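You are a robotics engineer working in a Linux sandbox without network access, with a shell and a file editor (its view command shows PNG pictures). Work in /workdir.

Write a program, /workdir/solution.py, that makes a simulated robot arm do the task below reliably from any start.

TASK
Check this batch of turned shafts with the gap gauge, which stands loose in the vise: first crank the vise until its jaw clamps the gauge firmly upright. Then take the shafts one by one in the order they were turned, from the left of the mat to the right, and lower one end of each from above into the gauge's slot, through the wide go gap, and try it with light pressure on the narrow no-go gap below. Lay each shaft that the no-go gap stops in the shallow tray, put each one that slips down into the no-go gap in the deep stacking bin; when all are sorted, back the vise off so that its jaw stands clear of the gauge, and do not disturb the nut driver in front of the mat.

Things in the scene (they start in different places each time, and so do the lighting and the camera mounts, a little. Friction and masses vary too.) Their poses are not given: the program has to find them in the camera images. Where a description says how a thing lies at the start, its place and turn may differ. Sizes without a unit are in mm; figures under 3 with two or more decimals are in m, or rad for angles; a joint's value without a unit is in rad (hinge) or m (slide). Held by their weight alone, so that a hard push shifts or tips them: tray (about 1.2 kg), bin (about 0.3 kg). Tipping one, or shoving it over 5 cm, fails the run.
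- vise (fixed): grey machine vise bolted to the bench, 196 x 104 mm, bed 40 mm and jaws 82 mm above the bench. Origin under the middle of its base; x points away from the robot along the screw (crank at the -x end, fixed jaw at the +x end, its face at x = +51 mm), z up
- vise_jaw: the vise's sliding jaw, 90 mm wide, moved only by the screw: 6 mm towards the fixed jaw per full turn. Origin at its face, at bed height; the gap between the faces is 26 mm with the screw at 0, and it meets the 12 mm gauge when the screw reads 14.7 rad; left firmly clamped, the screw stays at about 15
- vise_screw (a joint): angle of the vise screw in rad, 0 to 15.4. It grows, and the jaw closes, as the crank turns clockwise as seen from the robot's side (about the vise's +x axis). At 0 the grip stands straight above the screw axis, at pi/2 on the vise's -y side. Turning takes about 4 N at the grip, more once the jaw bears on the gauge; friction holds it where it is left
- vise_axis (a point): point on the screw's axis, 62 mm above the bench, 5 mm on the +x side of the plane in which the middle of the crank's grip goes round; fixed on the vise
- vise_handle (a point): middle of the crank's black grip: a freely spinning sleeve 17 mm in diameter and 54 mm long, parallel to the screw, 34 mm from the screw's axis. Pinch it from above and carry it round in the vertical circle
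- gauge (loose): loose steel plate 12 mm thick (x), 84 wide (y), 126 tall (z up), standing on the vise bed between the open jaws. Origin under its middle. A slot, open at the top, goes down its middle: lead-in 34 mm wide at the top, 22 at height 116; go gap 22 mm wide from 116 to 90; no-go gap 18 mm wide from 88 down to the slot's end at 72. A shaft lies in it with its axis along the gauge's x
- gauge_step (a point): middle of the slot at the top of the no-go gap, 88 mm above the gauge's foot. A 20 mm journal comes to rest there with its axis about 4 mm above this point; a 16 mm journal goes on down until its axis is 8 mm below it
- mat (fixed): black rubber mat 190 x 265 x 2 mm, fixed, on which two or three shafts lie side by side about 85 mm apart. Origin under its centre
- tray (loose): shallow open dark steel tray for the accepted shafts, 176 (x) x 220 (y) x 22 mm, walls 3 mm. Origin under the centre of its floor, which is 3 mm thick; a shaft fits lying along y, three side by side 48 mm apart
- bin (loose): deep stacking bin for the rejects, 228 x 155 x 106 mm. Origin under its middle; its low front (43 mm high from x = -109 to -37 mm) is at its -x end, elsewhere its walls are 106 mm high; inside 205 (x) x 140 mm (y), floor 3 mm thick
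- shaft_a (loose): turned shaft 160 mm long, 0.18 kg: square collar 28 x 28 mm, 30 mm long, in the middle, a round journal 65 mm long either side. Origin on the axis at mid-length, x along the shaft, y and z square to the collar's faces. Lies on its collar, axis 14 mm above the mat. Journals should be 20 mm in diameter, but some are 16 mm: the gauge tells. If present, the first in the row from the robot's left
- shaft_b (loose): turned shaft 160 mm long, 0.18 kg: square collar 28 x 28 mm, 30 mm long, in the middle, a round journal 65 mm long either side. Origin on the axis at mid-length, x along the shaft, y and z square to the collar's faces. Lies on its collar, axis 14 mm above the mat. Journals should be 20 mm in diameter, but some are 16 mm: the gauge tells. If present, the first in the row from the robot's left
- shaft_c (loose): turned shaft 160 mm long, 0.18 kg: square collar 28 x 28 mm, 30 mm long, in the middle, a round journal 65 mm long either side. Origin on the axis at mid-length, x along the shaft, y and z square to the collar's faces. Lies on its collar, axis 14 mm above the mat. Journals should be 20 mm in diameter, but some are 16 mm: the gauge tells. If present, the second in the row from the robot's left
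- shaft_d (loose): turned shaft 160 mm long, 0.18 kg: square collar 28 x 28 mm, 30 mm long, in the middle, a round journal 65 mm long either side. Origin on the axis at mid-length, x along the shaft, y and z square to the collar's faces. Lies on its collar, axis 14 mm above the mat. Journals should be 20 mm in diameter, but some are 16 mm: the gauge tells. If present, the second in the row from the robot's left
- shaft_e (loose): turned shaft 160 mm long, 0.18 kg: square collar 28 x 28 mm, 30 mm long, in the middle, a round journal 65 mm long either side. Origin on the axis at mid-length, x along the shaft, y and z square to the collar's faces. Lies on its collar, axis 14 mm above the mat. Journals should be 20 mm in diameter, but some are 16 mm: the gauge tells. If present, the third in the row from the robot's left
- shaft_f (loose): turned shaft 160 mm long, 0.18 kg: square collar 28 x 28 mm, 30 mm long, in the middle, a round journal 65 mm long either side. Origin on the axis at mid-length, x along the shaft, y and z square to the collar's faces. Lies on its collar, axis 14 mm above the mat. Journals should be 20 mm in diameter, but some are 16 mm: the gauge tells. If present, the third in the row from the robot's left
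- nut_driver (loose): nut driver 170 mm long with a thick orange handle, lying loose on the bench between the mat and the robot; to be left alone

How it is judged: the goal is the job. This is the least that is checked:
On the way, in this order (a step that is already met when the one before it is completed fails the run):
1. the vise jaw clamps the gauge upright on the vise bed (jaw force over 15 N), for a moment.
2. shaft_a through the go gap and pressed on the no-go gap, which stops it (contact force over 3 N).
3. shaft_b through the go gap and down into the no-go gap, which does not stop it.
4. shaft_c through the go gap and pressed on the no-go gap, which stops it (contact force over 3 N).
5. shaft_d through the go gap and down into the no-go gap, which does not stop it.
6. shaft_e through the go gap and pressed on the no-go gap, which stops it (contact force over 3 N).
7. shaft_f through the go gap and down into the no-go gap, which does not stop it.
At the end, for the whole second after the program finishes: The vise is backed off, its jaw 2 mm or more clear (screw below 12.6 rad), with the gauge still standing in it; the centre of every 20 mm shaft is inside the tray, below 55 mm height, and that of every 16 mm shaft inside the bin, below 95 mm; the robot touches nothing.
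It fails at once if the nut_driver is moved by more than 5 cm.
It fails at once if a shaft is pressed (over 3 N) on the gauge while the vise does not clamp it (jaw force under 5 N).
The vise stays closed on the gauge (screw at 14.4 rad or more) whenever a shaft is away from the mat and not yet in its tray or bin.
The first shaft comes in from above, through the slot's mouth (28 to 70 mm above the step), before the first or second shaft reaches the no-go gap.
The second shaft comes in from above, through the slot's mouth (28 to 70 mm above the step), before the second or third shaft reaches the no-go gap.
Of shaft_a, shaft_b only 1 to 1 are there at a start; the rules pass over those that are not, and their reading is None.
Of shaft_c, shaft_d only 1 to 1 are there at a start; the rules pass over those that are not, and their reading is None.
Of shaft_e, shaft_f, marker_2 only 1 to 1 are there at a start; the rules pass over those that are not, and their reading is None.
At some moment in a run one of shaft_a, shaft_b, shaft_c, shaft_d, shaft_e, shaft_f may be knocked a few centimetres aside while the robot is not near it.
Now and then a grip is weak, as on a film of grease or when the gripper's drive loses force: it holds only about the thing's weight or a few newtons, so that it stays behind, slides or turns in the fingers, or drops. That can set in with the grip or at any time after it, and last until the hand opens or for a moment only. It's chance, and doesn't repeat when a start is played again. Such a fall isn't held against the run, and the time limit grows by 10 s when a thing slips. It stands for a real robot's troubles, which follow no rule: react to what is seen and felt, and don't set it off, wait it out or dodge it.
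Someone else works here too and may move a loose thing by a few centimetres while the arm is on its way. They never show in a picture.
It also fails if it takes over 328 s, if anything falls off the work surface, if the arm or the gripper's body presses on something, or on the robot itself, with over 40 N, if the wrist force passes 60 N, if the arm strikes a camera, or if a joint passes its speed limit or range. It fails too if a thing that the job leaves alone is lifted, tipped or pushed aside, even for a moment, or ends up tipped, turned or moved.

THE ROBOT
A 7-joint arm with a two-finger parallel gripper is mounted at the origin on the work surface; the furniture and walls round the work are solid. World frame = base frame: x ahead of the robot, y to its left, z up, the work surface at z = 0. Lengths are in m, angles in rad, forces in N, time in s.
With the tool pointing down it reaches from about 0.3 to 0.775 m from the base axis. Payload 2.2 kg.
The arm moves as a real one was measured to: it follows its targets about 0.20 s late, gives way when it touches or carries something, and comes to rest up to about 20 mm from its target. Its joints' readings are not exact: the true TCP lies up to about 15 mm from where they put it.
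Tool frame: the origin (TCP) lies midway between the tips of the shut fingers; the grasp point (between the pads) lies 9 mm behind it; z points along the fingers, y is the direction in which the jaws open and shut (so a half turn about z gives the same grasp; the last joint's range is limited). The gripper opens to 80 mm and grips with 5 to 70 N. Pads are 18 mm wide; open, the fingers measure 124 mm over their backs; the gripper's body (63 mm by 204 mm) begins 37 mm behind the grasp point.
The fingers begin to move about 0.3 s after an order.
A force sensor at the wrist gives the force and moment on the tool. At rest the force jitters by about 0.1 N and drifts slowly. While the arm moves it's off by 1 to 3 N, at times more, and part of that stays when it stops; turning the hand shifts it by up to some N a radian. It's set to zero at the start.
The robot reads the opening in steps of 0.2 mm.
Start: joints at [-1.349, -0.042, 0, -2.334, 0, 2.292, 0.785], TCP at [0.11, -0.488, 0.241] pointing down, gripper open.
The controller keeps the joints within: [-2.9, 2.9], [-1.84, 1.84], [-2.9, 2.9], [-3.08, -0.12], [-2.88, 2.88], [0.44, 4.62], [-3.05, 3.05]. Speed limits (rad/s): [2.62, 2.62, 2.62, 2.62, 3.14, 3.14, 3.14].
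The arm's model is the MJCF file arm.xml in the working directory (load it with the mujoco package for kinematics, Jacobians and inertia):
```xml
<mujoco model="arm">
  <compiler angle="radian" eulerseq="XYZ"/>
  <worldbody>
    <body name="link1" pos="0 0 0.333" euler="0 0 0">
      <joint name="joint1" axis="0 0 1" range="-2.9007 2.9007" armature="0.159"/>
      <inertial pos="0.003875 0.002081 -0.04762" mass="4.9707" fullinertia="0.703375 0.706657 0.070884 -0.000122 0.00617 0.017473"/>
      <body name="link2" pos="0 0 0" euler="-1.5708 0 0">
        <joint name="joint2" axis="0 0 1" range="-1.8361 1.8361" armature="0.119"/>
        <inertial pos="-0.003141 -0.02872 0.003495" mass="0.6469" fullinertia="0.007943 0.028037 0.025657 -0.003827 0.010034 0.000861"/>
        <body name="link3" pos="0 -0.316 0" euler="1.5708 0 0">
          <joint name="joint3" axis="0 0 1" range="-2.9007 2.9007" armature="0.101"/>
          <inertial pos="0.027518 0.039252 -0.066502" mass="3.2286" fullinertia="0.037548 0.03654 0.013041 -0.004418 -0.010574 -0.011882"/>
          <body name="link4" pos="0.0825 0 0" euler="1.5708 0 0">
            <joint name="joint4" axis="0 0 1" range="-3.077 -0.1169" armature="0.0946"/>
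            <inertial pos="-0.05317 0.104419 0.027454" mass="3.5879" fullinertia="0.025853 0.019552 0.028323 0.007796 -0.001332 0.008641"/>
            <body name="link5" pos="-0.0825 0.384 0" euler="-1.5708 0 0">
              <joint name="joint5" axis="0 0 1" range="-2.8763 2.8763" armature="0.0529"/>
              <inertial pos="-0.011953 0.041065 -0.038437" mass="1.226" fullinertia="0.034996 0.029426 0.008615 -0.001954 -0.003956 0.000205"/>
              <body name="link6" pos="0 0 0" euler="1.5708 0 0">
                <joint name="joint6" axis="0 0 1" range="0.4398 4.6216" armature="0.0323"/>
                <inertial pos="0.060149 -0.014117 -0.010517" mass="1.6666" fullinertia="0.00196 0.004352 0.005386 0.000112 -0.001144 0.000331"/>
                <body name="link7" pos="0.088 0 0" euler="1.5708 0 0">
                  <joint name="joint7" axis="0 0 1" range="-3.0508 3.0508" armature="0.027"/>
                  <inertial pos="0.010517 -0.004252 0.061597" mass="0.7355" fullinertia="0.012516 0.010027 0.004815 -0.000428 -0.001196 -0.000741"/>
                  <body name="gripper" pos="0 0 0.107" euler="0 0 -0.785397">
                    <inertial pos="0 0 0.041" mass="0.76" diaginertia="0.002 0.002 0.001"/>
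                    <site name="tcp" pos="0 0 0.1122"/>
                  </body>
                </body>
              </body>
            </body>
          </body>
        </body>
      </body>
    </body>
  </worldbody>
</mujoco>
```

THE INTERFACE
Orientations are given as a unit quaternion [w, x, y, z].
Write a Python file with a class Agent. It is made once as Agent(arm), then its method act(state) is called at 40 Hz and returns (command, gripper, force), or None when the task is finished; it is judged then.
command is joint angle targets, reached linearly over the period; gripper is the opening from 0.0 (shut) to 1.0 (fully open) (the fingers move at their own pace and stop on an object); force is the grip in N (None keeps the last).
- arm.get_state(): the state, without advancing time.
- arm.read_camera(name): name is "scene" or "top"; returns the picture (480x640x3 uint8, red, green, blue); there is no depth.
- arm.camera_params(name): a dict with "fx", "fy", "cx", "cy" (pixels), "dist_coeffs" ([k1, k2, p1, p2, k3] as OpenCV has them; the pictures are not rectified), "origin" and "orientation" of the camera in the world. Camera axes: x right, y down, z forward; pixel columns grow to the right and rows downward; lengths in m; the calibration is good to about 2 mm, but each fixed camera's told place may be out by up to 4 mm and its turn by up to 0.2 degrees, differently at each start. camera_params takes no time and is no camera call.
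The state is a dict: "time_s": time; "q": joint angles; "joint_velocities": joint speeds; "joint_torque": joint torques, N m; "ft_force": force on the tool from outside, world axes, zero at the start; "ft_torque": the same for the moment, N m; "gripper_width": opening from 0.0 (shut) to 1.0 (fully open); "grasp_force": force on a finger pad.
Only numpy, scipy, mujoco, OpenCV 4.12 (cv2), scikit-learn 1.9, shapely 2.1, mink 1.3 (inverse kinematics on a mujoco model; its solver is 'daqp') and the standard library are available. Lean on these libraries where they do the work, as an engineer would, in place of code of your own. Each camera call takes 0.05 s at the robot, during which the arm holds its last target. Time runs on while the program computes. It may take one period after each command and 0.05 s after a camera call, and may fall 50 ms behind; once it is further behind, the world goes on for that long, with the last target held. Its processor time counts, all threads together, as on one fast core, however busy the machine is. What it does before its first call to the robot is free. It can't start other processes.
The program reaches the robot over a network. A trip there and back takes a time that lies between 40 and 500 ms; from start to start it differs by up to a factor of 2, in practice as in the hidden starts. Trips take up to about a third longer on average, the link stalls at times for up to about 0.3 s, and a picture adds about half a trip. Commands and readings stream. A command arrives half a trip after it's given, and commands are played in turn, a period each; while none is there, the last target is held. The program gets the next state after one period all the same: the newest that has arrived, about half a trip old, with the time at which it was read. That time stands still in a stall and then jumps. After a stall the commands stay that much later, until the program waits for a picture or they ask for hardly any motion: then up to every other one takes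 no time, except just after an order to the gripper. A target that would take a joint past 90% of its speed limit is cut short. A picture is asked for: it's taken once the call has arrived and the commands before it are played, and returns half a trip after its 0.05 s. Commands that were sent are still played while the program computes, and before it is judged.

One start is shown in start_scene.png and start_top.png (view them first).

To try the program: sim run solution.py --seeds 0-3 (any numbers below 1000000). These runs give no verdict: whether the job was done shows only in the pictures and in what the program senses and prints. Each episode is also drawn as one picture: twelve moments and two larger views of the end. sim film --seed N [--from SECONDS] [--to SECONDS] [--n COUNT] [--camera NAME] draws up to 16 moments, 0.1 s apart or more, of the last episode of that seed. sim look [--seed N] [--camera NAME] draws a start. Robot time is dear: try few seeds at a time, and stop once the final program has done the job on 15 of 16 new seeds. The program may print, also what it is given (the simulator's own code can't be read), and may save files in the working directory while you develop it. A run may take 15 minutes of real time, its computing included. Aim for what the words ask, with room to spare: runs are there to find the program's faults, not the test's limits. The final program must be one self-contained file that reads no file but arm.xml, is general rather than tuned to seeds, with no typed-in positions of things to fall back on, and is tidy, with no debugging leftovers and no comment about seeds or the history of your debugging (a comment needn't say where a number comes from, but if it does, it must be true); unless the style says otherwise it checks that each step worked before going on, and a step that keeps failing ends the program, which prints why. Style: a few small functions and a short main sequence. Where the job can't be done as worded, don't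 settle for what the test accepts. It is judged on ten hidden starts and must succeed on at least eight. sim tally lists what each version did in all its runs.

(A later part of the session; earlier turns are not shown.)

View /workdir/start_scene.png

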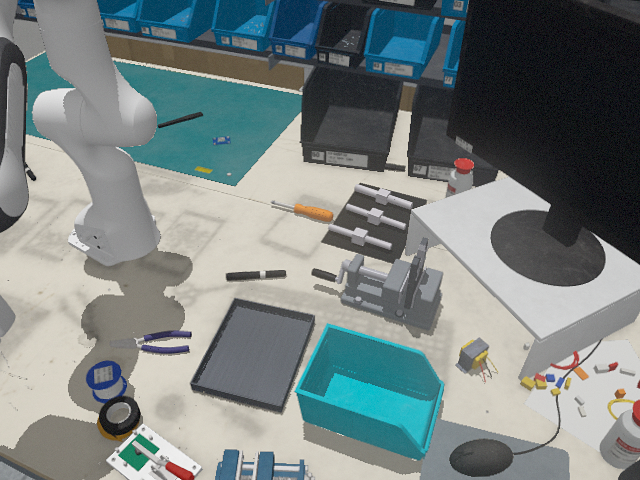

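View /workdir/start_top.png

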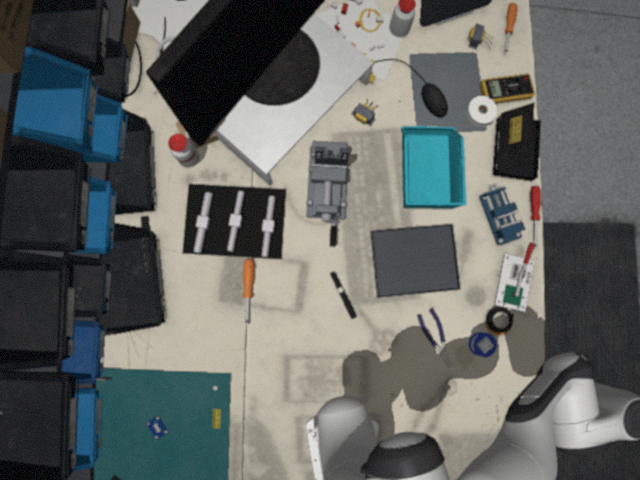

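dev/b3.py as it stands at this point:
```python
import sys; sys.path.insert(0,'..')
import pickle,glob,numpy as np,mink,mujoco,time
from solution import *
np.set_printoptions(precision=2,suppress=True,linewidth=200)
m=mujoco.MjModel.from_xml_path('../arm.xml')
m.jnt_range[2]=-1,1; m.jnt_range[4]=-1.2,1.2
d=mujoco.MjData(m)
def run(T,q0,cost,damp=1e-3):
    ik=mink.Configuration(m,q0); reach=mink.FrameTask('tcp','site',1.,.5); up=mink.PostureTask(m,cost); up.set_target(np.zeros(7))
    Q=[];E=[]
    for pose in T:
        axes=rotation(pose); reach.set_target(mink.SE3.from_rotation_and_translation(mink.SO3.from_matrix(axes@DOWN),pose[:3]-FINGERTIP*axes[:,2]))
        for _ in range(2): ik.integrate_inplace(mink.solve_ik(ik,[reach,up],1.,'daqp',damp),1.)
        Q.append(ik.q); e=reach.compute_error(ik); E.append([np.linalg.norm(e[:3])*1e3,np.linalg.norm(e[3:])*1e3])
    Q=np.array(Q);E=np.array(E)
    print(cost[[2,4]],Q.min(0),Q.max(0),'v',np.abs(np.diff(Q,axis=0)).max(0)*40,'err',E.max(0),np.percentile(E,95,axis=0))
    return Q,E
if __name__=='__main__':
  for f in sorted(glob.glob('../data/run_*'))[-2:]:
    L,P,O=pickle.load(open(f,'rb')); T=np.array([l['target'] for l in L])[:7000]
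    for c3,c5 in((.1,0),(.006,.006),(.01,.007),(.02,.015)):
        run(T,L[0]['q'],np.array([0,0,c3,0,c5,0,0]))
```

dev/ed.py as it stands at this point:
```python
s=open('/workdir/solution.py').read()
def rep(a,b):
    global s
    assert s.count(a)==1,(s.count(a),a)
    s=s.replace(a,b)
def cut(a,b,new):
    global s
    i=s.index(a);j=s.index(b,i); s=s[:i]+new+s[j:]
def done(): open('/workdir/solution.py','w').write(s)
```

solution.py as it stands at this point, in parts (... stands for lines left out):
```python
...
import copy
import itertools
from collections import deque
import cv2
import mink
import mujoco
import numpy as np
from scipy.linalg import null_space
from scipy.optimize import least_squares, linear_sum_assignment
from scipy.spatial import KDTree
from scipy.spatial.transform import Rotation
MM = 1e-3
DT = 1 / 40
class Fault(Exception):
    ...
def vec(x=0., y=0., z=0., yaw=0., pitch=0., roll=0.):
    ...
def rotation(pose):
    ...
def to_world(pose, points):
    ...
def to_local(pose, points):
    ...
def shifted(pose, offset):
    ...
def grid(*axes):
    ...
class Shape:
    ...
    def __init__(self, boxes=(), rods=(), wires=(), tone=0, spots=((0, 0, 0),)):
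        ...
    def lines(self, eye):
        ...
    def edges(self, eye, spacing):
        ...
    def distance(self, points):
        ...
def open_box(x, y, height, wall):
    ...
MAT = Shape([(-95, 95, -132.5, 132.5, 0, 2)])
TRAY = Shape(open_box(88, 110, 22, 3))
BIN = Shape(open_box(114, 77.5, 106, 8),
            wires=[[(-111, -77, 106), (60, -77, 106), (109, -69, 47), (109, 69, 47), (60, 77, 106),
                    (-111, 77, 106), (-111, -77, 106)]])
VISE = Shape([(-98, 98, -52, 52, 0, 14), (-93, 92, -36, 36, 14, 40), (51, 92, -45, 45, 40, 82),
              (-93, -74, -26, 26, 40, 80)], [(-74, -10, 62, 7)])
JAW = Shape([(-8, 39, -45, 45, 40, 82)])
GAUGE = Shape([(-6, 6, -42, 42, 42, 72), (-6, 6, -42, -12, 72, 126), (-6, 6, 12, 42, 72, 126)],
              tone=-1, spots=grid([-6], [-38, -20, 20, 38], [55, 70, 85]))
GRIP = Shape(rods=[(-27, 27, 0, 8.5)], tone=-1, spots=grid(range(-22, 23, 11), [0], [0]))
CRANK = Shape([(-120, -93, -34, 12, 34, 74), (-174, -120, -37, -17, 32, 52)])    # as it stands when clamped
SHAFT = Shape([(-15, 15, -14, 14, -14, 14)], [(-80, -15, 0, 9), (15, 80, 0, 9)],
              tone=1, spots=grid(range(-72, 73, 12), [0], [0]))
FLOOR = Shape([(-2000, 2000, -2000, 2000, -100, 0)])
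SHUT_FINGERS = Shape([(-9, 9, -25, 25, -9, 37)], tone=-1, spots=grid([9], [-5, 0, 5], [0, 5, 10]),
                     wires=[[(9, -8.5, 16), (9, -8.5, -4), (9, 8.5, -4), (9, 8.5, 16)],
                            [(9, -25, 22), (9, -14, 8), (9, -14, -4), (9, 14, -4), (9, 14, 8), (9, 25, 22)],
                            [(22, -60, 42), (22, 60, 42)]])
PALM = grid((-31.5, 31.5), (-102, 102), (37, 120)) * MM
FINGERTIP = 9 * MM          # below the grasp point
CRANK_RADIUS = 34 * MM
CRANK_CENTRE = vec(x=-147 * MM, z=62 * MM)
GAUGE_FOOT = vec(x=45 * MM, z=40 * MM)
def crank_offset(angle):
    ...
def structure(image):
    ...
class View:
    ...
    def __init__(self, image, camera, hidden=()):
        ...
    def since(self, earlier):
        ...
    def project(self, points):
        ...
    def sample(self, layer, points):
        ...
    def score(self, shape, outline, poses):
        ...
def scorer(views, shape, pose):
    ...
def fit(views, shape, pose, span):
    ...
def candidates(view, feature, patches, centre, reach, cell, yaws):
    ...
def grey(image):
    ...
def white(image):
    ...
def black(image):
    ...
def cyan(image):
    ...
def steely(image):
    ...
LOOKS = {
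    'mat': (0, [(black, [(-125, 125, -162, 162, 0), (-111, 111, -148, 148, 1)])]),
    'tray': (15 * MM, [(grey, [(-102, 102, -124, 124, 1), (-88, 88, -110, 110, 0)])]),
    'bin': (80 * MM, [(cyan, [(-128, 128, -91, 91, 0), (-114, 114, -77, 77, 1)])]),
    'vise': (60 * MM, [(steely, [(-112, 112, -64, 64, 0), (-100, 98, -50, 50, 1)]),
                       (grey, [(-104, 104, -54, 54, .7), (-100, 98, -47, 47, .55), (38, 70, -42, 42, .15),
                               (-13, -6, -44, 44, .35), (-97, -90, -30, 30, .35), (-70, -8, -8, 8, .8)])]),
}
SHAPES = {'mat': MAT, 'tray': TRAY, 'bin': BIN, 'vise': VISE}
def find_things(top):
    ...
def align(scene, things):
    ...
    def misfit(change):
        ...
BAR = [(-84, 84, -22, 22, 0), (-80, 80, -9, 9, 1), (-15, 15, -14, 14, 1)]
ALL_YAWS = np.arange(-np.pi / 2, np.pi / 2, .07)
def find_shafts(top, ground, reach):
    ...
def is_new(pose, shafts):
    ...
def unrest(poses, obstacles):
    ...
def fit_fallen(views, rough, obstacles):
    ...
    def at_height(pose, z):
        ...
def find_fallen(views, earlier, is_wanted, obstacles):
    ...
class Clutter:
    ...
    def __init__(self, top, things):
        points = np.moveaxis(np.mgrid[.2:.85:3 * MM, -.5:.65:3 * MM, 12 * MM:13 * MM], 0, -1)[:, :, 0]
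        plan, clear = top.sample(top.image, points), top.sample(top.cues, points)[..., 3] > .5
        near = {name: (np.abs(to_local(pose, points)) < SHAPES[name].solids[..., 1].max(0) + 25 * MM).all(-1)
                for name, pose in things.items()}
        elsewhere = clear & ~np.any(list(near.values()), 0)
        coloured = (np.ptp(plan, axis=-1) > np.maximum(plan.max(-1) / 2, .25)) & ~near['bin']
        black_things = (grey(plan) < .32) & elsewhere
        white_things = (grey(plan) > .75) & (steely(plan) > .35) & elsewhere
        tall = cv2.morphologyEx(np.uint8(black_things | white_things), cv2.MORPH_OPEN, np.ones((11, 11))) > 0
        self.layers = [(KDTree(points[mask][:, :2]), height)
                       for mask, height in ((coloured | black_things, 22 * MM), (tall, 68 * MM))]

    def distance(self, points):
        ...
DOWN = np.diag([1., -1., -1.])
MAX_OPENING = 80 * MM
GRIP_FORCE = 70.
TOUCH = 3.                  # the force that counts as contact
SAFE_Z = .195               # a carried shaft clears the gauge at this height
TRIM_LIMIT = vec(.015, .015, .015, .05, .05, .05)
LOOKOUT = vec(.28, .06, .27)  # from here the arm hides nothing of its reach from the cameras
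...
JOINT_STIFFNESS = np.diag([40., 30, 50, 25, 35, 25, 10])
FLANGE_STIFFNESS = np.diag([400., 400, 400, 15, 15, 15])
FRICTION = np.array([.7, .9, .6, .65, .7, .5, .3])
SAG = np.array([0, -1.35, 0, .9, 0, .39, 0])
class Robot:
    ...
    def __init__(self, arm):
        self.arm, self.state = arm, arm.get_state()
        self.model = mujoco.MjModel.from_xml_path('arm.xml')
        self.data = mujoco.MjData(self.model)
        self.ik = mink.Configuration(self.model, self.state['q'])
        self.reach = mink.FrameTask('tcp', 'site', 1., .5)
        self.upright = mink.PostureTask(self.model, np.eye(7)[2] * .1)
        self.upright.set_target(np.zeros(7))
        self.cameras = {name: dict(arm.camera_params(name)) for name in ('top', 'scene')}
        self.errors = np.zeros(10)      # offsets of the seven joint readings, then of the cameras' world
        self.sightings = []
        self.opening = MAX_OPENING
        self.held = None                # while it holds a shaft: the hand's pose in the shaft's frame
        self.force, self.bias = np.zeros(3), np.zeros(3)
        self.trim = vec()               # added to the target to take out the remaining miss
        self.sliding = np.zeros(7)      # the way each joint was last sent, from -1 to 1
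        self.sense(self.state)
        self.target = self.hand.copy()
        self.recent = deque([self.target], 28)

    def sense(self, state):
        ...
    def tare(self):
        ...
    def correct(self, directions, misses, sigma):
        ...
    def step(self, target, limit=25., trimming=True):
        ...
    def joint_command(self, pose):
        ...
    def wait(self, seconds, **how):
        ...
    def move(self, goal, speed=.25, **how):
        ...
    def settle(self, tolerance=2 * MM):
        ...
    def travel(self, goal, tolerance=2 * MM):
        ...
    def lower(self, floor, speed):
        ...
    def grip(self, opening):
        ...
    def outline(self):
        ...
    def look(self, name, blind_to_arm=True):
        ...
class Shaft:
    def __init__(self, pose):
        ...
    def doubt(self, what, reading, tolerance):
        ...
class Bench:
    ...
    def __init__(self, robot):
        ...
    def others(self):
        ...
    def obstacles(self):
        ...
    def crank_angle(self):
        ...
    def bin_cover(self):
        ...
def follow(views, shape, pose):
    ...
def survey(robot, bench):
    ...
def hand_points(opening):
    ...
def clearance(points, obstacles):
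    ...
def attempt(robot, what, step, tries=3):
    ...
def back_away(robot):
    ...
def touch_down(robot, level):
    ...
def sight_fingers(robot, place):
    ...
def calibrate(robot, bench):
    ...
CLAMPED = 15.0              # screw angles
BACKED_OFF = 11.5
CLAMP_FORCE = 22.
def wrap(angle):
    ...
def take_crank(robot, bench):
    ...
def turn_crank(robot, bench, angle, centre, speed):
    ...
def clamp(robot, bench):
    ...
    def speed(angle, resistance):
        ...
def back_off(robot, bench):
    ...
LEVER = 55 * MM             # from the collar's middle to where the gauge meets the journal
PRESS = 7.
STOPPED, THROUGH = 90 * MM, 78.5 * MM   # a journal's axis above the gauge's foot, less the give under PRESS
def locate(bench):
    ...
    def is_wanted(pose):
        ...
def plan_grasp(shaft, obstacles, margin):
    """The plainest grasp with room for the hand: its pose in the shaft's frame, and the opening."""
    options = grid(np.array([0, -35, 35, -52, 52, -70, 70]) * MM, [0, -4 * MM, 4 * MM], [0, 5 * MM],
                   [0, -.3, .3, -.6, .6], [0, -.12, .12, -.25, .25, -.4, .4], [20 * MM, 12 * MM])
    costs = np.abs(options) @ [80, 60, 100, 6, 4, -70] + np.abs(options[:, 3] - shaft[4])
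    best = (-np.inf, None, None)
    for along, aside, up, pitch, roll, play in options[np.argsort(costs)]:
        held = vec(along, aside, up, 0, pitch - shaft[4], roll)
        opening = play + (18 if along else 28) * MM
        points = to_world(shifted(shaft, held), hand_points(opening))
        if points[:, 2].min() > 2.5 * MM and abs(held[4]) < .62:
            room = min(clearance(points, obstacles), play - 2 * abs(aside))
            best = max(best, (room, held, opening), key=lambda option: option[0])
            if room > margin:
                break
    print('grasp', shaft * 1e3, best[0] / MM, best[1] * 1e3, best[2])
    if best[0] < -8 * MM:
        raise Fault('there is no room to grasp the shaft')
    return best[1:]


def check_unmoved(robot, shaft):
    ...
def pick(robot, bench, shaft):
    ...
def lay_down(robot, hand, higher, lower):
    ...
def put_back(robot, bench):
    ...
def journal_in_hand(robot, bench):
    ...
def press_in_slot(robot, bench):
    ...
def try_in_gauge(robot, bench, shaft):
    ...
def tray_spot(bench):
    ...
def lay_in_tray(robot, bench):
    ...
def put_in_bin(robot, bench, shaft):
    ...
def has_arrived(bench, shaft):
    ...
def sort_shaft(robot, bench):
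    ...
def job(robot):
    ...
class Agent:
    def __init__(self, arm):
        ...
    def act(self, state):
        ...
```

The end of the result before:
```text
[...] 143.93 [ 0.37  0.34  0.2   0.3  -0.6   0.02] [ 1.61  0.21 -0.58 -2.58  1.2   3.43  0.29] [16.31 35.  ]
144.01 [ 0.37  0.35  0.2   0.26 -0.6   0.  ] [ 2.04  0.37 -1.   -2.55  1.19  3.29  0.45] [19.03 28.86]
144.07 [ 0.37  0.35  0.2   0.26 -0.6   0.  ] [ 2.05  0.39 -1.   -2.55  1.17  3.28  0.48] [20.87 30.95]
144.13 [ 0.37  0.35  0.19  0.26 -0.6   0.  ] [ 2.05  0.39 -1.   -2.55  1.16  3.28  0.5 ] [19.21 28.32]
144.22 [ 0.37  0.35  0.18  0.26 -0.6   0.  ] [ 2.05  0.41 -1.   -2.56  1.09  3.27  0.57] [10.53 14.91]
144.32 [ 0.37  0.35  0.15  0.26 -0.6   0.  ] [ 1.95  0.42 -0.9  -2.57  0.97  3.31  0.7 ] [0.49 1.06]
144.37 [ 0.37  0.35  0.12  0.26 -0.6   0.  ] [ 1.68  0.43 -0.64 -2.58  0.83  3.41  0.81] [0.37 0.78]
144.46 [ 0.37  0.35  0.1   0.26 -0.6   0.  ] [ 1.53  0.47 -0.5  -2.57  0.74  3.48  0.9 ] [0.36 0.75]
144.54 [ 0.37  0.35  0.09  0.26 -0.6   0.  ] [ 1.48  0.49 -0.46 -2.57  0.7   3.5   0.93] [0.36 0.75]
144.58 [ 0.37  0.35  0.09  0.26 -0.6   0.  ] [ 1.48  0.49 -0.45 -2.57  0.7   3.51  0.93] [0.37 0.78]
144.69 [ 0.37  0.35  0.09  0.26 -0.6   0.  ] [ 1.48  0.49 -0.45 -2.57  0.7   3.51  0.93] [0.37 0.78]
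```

```bash
cd /workdir/dev && cat > b4.py <<'E'
from b3 import *
rng=np.random.default_rng(0)
def mv(a,b,speed=.25):
    s=max(.5,np.linalg.norm((b-a)[:3])/speed,np.abs(b-a)[3:].max()); u=np.linspace(0,1,round(s/DT))[1:,None]
    return list(a+(b-a)*u**3*(10-15*u+6*u*u))
def trav(a,g):
    o=[a]
    if a[2]<SAFE_Z-.005:o+=mv(a,a+vec(z=SAFE_Z-a[2]))
    o+=mv(o[-1],g+vec(z=max(0,SAFE_Z-g[2])))
    if g[2]<SAFE_Z:o+=mv(o[-1],g,.2)
    return o+[g]*30
TR=[]
for i in range(40):
    r=rng.uniform(.36,.62);th=rng.uniform(-.5,.8); p=rng.choice([0,-.3,.3,-.6,.6]); 
    g=vec(r*np.cos(th),r*np.sin(th),.02,rng.uniform(-.5,.5),p,rng.choice([0,.12,-.25,.25,.4,-.4]))
    b=vec(.42,.35,.03,.2,p)
    TR.append(np.array(trav(LOOKOUT,g)+trav(g,b)+trav(b,LOOKOUT)))
q0=np.array([.2,-.81,0,-2.93,0,2.13,1.])
def run2(T,oc,c3,c5,damp,vl):
    ik=mink.Configuration(m,q0); reach=mink.FrameTask('tcp','site',1.,oc); up=mink.PostureTask(m,[0,0,c3,0,c5,0,0]); up.set_target(np.zeros(7))
    lim=[mink.ConfigurationLimit(m)]+([mink.VelocityLimit(m,{f'joint{i}':vl for i in range(1,8)})] if vl else [])
    Q=[];E=[]
    for pose in np.r_[[T[0]]*20,T]:
        axes=rotation(pose); reach.set_target(mink.SE3.from_rotation_and_translation(mink.SO3.from_matrix(axes@DOWN),pose[:3]-FINGERTIP*axes[:,2]))
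        for _ in range(2): ik.integrate_inplace(mink.solve_ik(ik,[reach,up],DT/2,'daqp',damp,limits=lim),DT/2)
        Q.append(ik.q); e=reach.compute_error(ik); E.append([np.linalg.norm(e[:3])*1e3,np.linalg.norm(e[3:])*1e3])
    Q=np.array(Q)[20:];E=np.array(E)[20:]; low=T[:,2]<.04
    return np.r_[E.max(0),E[low].max(0),np.abs(np.diff(Q,axis=0)).max(0)[:6].max()*40,np.abs(Q[:,[2,4]]).max(0),np.abs(Q[-1,[2,4]]).max(),Q[:,3].min()]
for a in [(.1,.01,.007,1e-3,0),(.1,.02,.015,1e-3,0),(.05,.01,.007,3e-4,0),(.1,.015,.01,1e-3,2.2),(.06,.01,.007,5e-4,2.2)]:
    R=np.array([run2(T,*a) for T in TR]); print(a,'\n max',np.abs(R).max(0),'\n p75',np.percentile(np.abs(R),75,axis=0))
E
python b4.py
```

```text
(0.1, 0.01, 0.007, 0.001, 0) 
 max [ 13.77 354.09   3.65 207.63  16.6    1.     1.2    0.     3.01] 
 p75 [ 1.76 90.77  0.24 13.04  3.69  0.72  1.2   0.    2.94]
(0.1, 0.02, 0.015, 0.001, 0) 
 max [  6.86 285.17   5.04 215.45  14.25   1.     1.2    0.     3.  ] 
 p75 [  1.59 103.95   0.59  41.3    3.25   0.31   0.92   0.     2.93]
(0.05, 0.01, 0.007, 0.0003, 0) 
 max [  4.48 292.29   2.64 219.09  12.84   1.     1.2    0.     3.  ] 
 p75 [  0.43 106.96   0.19  39.59   3.26   0.31   1.01   0.     2.93]
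(0.1, 0.015, 0.01, 0.001, 2.2) 
 max [ 70.86 609.12   4.86 302.56   2.2    1.     1.2    0.01   3.08] 
 p75 [  4.62 124.01   0.61  32.03   2.2    0.52   1.16   0.     2.94]
(0.06, 0.01, 0.007, 0.0005, 2.2) 
 max [ 51.12 571.7    1.84 302.94   2.2    1.     1.2    0.     3.08] 
 p75 [  1.16 139.05   0.26  40.09   2.2    0.42   1.14   0.     2.94]
```

```bash
cd /workdir/dev && sed -i '/^for a in/,$d' b4.py && cat > b5.py <<'E'
from b4 import *
for p in (-.3,-.15,0,.3,.6):
  TR=[]
  for i in range(14):
    r=rng.uniform(.36,.62);th=rng.uniform(-.5,.8)
    g=vec(r*np.cos(th),r*np.sin(th),.02,rng.uniform(-.5,.5),p,rng.choice([0,.12,-.25,.25,.4,-.4]))
    b=vec(.42,.35,.03,.2,p)
    TR.append(np.array(trav(LOOKOUT,g)+trav(g,b)+trav(b,LOOKOUT)))
  for a in [(.1,.01,.007,1e-3,0),(.1,.015,.012,1e-3,0)]:
    R=np.array([run2(T,*a) for T in TR]); print(p,a,'\n max',np.abs(R).max(0),'\n p75',np.percentile(np.abs(R),75,axis=0))
E
python b5.py
```

```text
-0.3 (0.1, 0.01, 0.007, 0.001, 0) 
 max [  6.49 168.86   1.98  79.94   9.77   1.     1.2    0.     2.95] 
 p75 [ 3.31 79.58  0.8  45.84  4.35  0.64  1.19  0.    2.93]
-0.3 (0.1, 0.015, 0.012, 0.001, 0) 
 max [ 11.42 221.43   1.31  77.01  12.32   1.     1.12   0.     2.95] 
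 p75 [ 2.63 84.75  0.52 37.56  5.02  0.7   0.99  0.    2.93]
-0.15 (0.1, 0.01, 0.007, 0.001, 0) 
 max [  6.79 252.58   3.7  184.21  12.06   1.     1.2    0.     2.95] 
 p75 [ 0.18 12.26  0.18 11.54  1.72  0.37  0.84  0.    2.93]
-0.15 (0.1, 0.015, 0.012, 0.001, 0) 
 max [  6.42 259.56   3.65 190.83  11.93   0.97   1.2    0.     2.95] 
 p75 [ 0.42 27.26  0.38 27.02  1.83  0.45  0.72  0.    2.93]
0 (0.1, 0.01, 0.007, 0.001, 0) 
 max [ 0.31 18.04  0.31 18.01  2.85  0.55  1.    0.    2.93] 
 p75 [0.11 8.65 0.11 8.5  1.99 0.3  0.7  0.   2.93]
0 (0.1, 0.015, 0.012, 0.001, 0) 
 max [ 0.92 38.99  0.58 38.75  3.33  0.79  0.84  0.    2.93] 
 p75 [ 0.25 20.    0.24 19.49  2.15  0.42  0.62  0.    2.93]
0.3 (0.1, 0.01, 0.007, 0.001, 0) 
 max [0.13 9.48 0.13 9.43 2.49 0.39 0.83 0.   2.93] 
 p75 [0.06 4.3  0.05 4.28 1.95 0.21 0.52 0.   2.93]
0.3 (0.1, 0.015, 0.012, 0.001, 0) 
 max [ 0.32 22.9   0.32 22.71  2.49  0.54  0.74  0.    2.93] 
 p75 [ 0.12 10.74  0.12 10.73  1.95  0.24  0.49  0.    2.93]
0.6 (0.1, 0.01, 0.007, 0.001, 0) 
 max [0.17 9.27 0.17 9.27 2.91 0.27 1.05 0.   2.93] 
 p75 [0.07 3.68 0.06 3.68 2.44 0.16 0.58 0.   2.93]
0.6 (0.1, 0.015, 0.012, 0.001, 0) 
 max [ 0.46 26.02  0.46 26.02  2.91  0.36  0.99  0.    2.93] 
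 p75 [ 0.16 10.06  0.16 10.06  2.45  0.21  0.55  0.    2.93]
```

```bash
cd /workdir/dev && cat t9.py; cat > b6.py <<'E'
import sys; sys.path.insert(0,'..')
import pickle,glob
from solution import *
np.set_printoptions(precision=2,suppress=True,linewidth=200)
for key,t,sh in (('1799225536174410130',45,vec(.44514,.40892,.016,.205)),('1799225335253103160',46.1,vec(.44047,.4001,.016,.049))):
    L,P,O=pickle.load(open(glob.glob('../data/run_%s*'%key)[0],'rb'))
    V=lambda p:View(p['im'],p['cam'],p['outline'])
    th=find_things(V(P[0])); p=min((p for p in P if p['name']=='top'),key=lambda p:abs(p['t']-t)); v=V(p)
    c=Clutter(v,th); ss=find_shafts(v,th['mat'],.17)[1:]
    for o in [(0,0,0,0,0,0),(0,0,.005,0,0,.12),(0,0,.005,0,0,.25),(0,0,.007,0,0,.25),(0,0,.008,0,0,.35)]:
      for op in(.048,.04):
        pts=to_world(shifted(sh,np.array(o)),hand_points(op)); print(o,op,pts[:,2].min()*1e3,clearance(pts,[(c,vec())])*1e3,clearance(pts,[(SHAFT,s) for s in ss])*1e3,pts[c.distance(pts).argmin()])
E
python b6.py
```

```text
exec(open('../solution.py').read()); exec(open('tail.py').read())
from v import load,save
ims=[]
class R:
    def look(s,n): return View(d[n][0],dict(d[n+'_p']))
for i in range(32):
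    d=load(i); b=Bench(R()); print(i,b.bin_cover(),len(b.shafts),len(find_shafts(b.views[0],b.mat,.17)))
    while b.shafts: plan_grasp(b.shafts[0].pose,b.obstacles(),.005); b.shafts.pop(0)
    im=d['top'][0].copy()
    for (t,h),c in zip(b.clutter.layers,((255,0,255),(255,0,0))):
        P=t.data; uv=b.views[0].project(np.c_[P,P[:,0]*0+.012]).round().astype(int); im[uv[:,1],uv[:,0]]=c
    ims.append(im[90:350,130:500])
save('t',np.vstack([np.hstack(ims[i:i+5]) for i in range(0,30,5)]))
(0, 0, 0, 0, 0, 0) 0.048 7.000000000000001 -2.446393349061094 22.31956687760888 [0.39 0.5  0.05]
(0, 0, 0, 0, 0, 0) 0.04 7.000000000000001 -2.446393349061094 22.999999999999986 [0.39 0.5  0.05]
(0, 0, 0.005, 0, 0, 0.12) 0.048 7.635370607625185 0.5899064077819283 15.523274383123267 [0.46 0.5  0.07]
(0, 0, 0.005, 0, 0, 0.12) 0.04 8.114219436780862 0.5899064077819283 15.523274383123267 [0.46 0.5  0.07]
(0, 0, 0.005, 0, 0, 0.25) 0.048 3.125841712186845 11.116115936200904 1.6145557593325068 [0.4  0.48 0.08]
(0, 0, 0.005, 0, 0, 0.25) 0.04 4.115457549204938 11.116115936200904 1.6145557593325068 [0.4  0.48 0.08]
(0, 0, 0.007, 0, 0, 0.25) 0.048 5.125841712186847 12.947846126339833 3.614555759332507 [0.46 0.49 0.08]
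(0, 0, 0.007, 0, 0, 0.25) 0.04 6.1154575492049394 12.947846126339833 3.614555759332507 [0.46 0.49 0.08]
(0, 0, 0.008, 0, 0, 0.35) 0.048 2.8584267085218875 19.560206201610917 -6.21878598510302 [0.46 0.48 0.09]
(0, 0, 0.008, 0, 0, 0.35) 0.04 4.2300179383436936 19.560206201610917 -6.21878598510302 [0.46 0.48 0.09]
(0, 0, 0, 0, 0, 0) 0.048 6.999999999999999 1.479998517548163 -9.0 [0.47 0.5  0.05]
(0, 0, 0, 0, 0, 0) 0.04 6.999999999999999 1.479998517548163 -9.0 [0.47 0.5  0.05]
(0, 0, 0.005, 0, 0, 0.12) 0.048 7.635370607625187 6.638072802407379 -8.465308490420682 [0.47 0.5  0.07]
(0, 0, 0.005, 0, 0, 0.12) 0.04 8.114219436780864 6.638072802407379 -7.986459661265007 [0.47 0.5  0.07]
(0, 0, 0.005, 0, 0, 0.25) 0.048 3.125841712186845 14.084963447255197 -10.971372935004064 [0.47 0.49 0.08]
(0, 0, 0.005, 0, 0, 0.25) 0.04 4.115457549204938 14.084963447255197 -11.581960489486194 [0.47 0.49 0.08]
(0, 0, 0.007, 0, 0, 0.25) 0.048 5.125841712186843 16.084963447255184 -10.971372935004064 [0.4  0.49 0.08]
(0, 0, 0.007, 0, 0, 0.25) 0.04 6.115457549204936 16.084963447255184 -10.319768546846035 [0.4  0.49 0.08]
(0, 0, 0.008, 0, 0, 0.35) 0.048 2.8584267085218844 25.1749946108737 -11.06834161436718 [0.41 0.48 0.09]
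(0, 0, 0.008, 0, 0, 0.35) 0.04 4.2300179383436936 25.1749946108737 -11.660313886197528 [0.41 0.48 0.09]
```

```bash
cd /workdir/dev && python - <<'E'
from ed import *
rep("""        self.data = mujoco.MjData(self.model)
""","""        self.model.jnt_range[[2, 4]] = (-1., 1.), (-1.2, 1.2)      # neither elbow nor wrist may flip over
        self.data = mujoco.MjData(self.model)
""")
rep("""        self.reach = mink.FrameTask('tcp', 'site', 1., .5)
        self.upright = mink.PostureTask(self.model, np.eye(7)[2] * .1)
""","""        self.reach = mink.FrameTask('tcp', 'site', 1., .1)
        self.upright = mink.PostureTask(self.model, [0, 0, .01, 0, .007, 0, 0])
""")
rep("[0, -.3, .3, -.6, .6], [0,","[0, .3, .6], [0,")
rep("""        near = {name: (np.abs(to_local(pose, points)) < SHAPES[name].solids[..., 1].max(0) + 25 * MM).all(-1)
                for name, pose in things.items()}
""","""        outside = {name: (np.abs(to_local(pose, points)) - SHAPES[name].solids[..., 1].max(0))[..., :2].max(-1)
                   for name, pose in things.items()}
        near = {name: distance < 25 * MM for name, distance in outside.items()}
        on_mat = clear & (outside['mat'] < -8 * MM)
        shafts = cv2.dilate(np.uint8(grey(plan) > .45), np.ones((7, 7))) > 0
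        pens = on_mat & ~shafts & (grey(plan) > np.median(grey(plan)[on_mat]) + .05)
""")
rep("(coloured | black_things, 22 * MM)","(coloured | black_things | pens, 22 * MM)")
done()
E
sed -i 's/ims.append(im\[90:350,130:500\])/ims.append(cv2.resize(im[130:300,130:330],None,fx=1.5,fy=1.5))/; s/ims\[i:i+5\]) for i in range(0,30,5)/ims[i:i+6]) for i in range(0,30,6)/' t9.py; python t9.py | grep -v "0. 0. 0. 0. 0. 0." | cut -c1-150
```

View /workdir/pics/t.png

```text
   0.0 DIAMETERS [19.0, 19.0]
   0.0 0 0.000 2 2
   0.0 DIAMETERS [16.5, 19.5]
   0.0 1 0.000 2 2
   0.0 DIAMETERS [21.0, 17.0]
   0.0 2 0.000 2 2
   0.0 grasp [500.16 403.97  16.   221.2    0.     0.  ] 7.485 [  0.  -4.   0.   0.   0. 120.] 0.048
   0.0 DIAMETERS [17.0, 20.0, 17.0]
   0.0 3 0.000 3 3
   0.0 grasp [443.92 394.24  16.   227.2    0.     0.  ] 8.199 [ 0. -4.  0.  0.  0.  0.] 0.048
   0.0 DIAMETERS [17.5, 16.5]
   0.0 4 0.000 2 2
   0.0 grasp [520.89 407.34  16.   105.2    0.     0.  ] 6.445 [  0.  -4.   0.   0.   0. 120.] 0.048
   0.0 DIAMETERS [19.5, 16.0]
   0.0 5 0.000 2 2
   0.0 grasp [512.36 423.19  16.   165.2    0.     0.  ] 5.242 [  0.  -4.   0.   0.   0. 120.] 0.048
   0.0 DIAMETERS [17.0, 20.0, 17.0]
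   0.0 6 0.000 3 3
   0.0 DIAMETERS [20.0, 20.0, 20.0]
   0.0 7 0.000 3 3
   0.0 DIAMETERS [20.0, 16.0]
   0.0 8 0.004 2 2
   0.0 grasp [482.83 409.57  16.   109.2    0.     0.  ] 9.583 [-52.   0.   5.   0.   0. 250.] 0.038
   0.0 DIAMETERS [16.5, 16.0, 20.0]
   0.0 9 0.000 3 3
   0.0 DIAMETERS [21.5, 21.5, 18.0]
   0.0 10 0.000 3 3
   0.0 grasp [445.11 409.07  16.   205.2    0.     0.  ] 8.871 [ 52.   0.   5.   0.   0. 250.] 0.038
   0.0 DIAMETERS [19.5, 16.5]
   0.0 11 0.000 2 2
   0.0 DIAMETERS [18.0, 18.0]
   0.0 12 0.000 2 2
   0.0 DIAMETERS [19.5, 19.5]
   0.0 13 0.000 2 2
   0.0 DIAMETERS [17.0, 20.5]
   0.0 14 0.000 2 2
   0.0 DIAMETERS [16.5, 16.0, 16.0]
   0.0 15 0.000 3 3
   0.0 grasp [520.84 423.45  16.    63.2    0.     0.  ] 16.982 [-35.   0.   0.   0.   0.   0.] 0.038
   0.0 DIAMETERS [19.0, 15.0, 16.0]
   0.0 16 0.000 3 3
   0.0 grasp [508.8 233.9  16.  -90.8   0.    0. ] 5.195 [ -52.    4.    5.    0.    0. -250.] 0.038
   0.0 DIAMETERS [17.0, 16.5, 20.0]
   0.0 17 0.000 3 3
   0.0 DIAMETERS [16.0, 17.0, 17.0]
   0.0 18 0.000 3 3
   0.0 DIAMETERS [15.5, 19.0]
   0.0 19 0.000 2 2
   0.0 DIAMETERS [20.5, 16.5, 20.5]
   0.0 20 0.000 3 3
   0.0 DIAMETERS [15.5, 15.0, 15.0]
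   0.0 21 0.000 3 3
   0.0 grasp [509.28 413.29  16.    83.2    0.     0.  ] 6.961 [  0.  -4.   0.   0.   0. 120.] 0.048
   0.0 DIAMETERS [16.5, 17.0, 21.0]
   0.0 22 0.004 3 3
   0.0 DIAMETERS [16.5, 19.5, 17.0]
   0.0 23 0.000 3 3
   0.0 DIAMETERS [16.5, 19.5, 16.0]
   0.0 24 0.036 3 3
   0.0 grasp [467.75 415.87  16.   375.2    0.     0.  ] 5.015 [-52.  -4.   0.   0.   0.   0.] 0.038
   0.0 DIAMETERS [19.0, 19.0, 16.0]
   0.0 25 0.023 3 3
   0.0 DIAMETERS [17.5, 21.0, 17.5]
   0.0 26 0.000 3 3
   0.0 DIAMETERS [20.0, 20.0]
   0.0 27 0.000 2 2
   0.0 grasp [464.55 424.15  16.   565.2    0.     0.  ] 7.337 [ 35.   0.   5.   0.   0. 250.] 0.038
   0.0 DIAMETERS [16.0, 19.0]
   0.0 28 0.000 2 2
   0.0 grasp [ 529.52  422.61   16.   -248.8     0.      0.  ] 6.458 [ 52.  -4.   0.   0.   0. 120.] 0.038
   0.0 DIAMETERS [17.0, 20.5]
   0.0 29 0.000 2 2
   0.0 grasp [438.16 411.55  16.    27.2    0.     0.  ] 7.524 [-35.   0.   5.   0.   0. 250.] 0.038
   0.0 DIAMETERS [20.5, 16.5, 17.0]
   0.0 30 0.000 3 3
   0.0 grasp [519.83 410.92  16.    47.2    0.     0.  ] 6.888 [  0.  -4.   0.   0.   0. 120.] 0.048
   0.0 DIAMETERS [19.5, 19.0, 19.5]
   0.0 31 0.000 3 3
```

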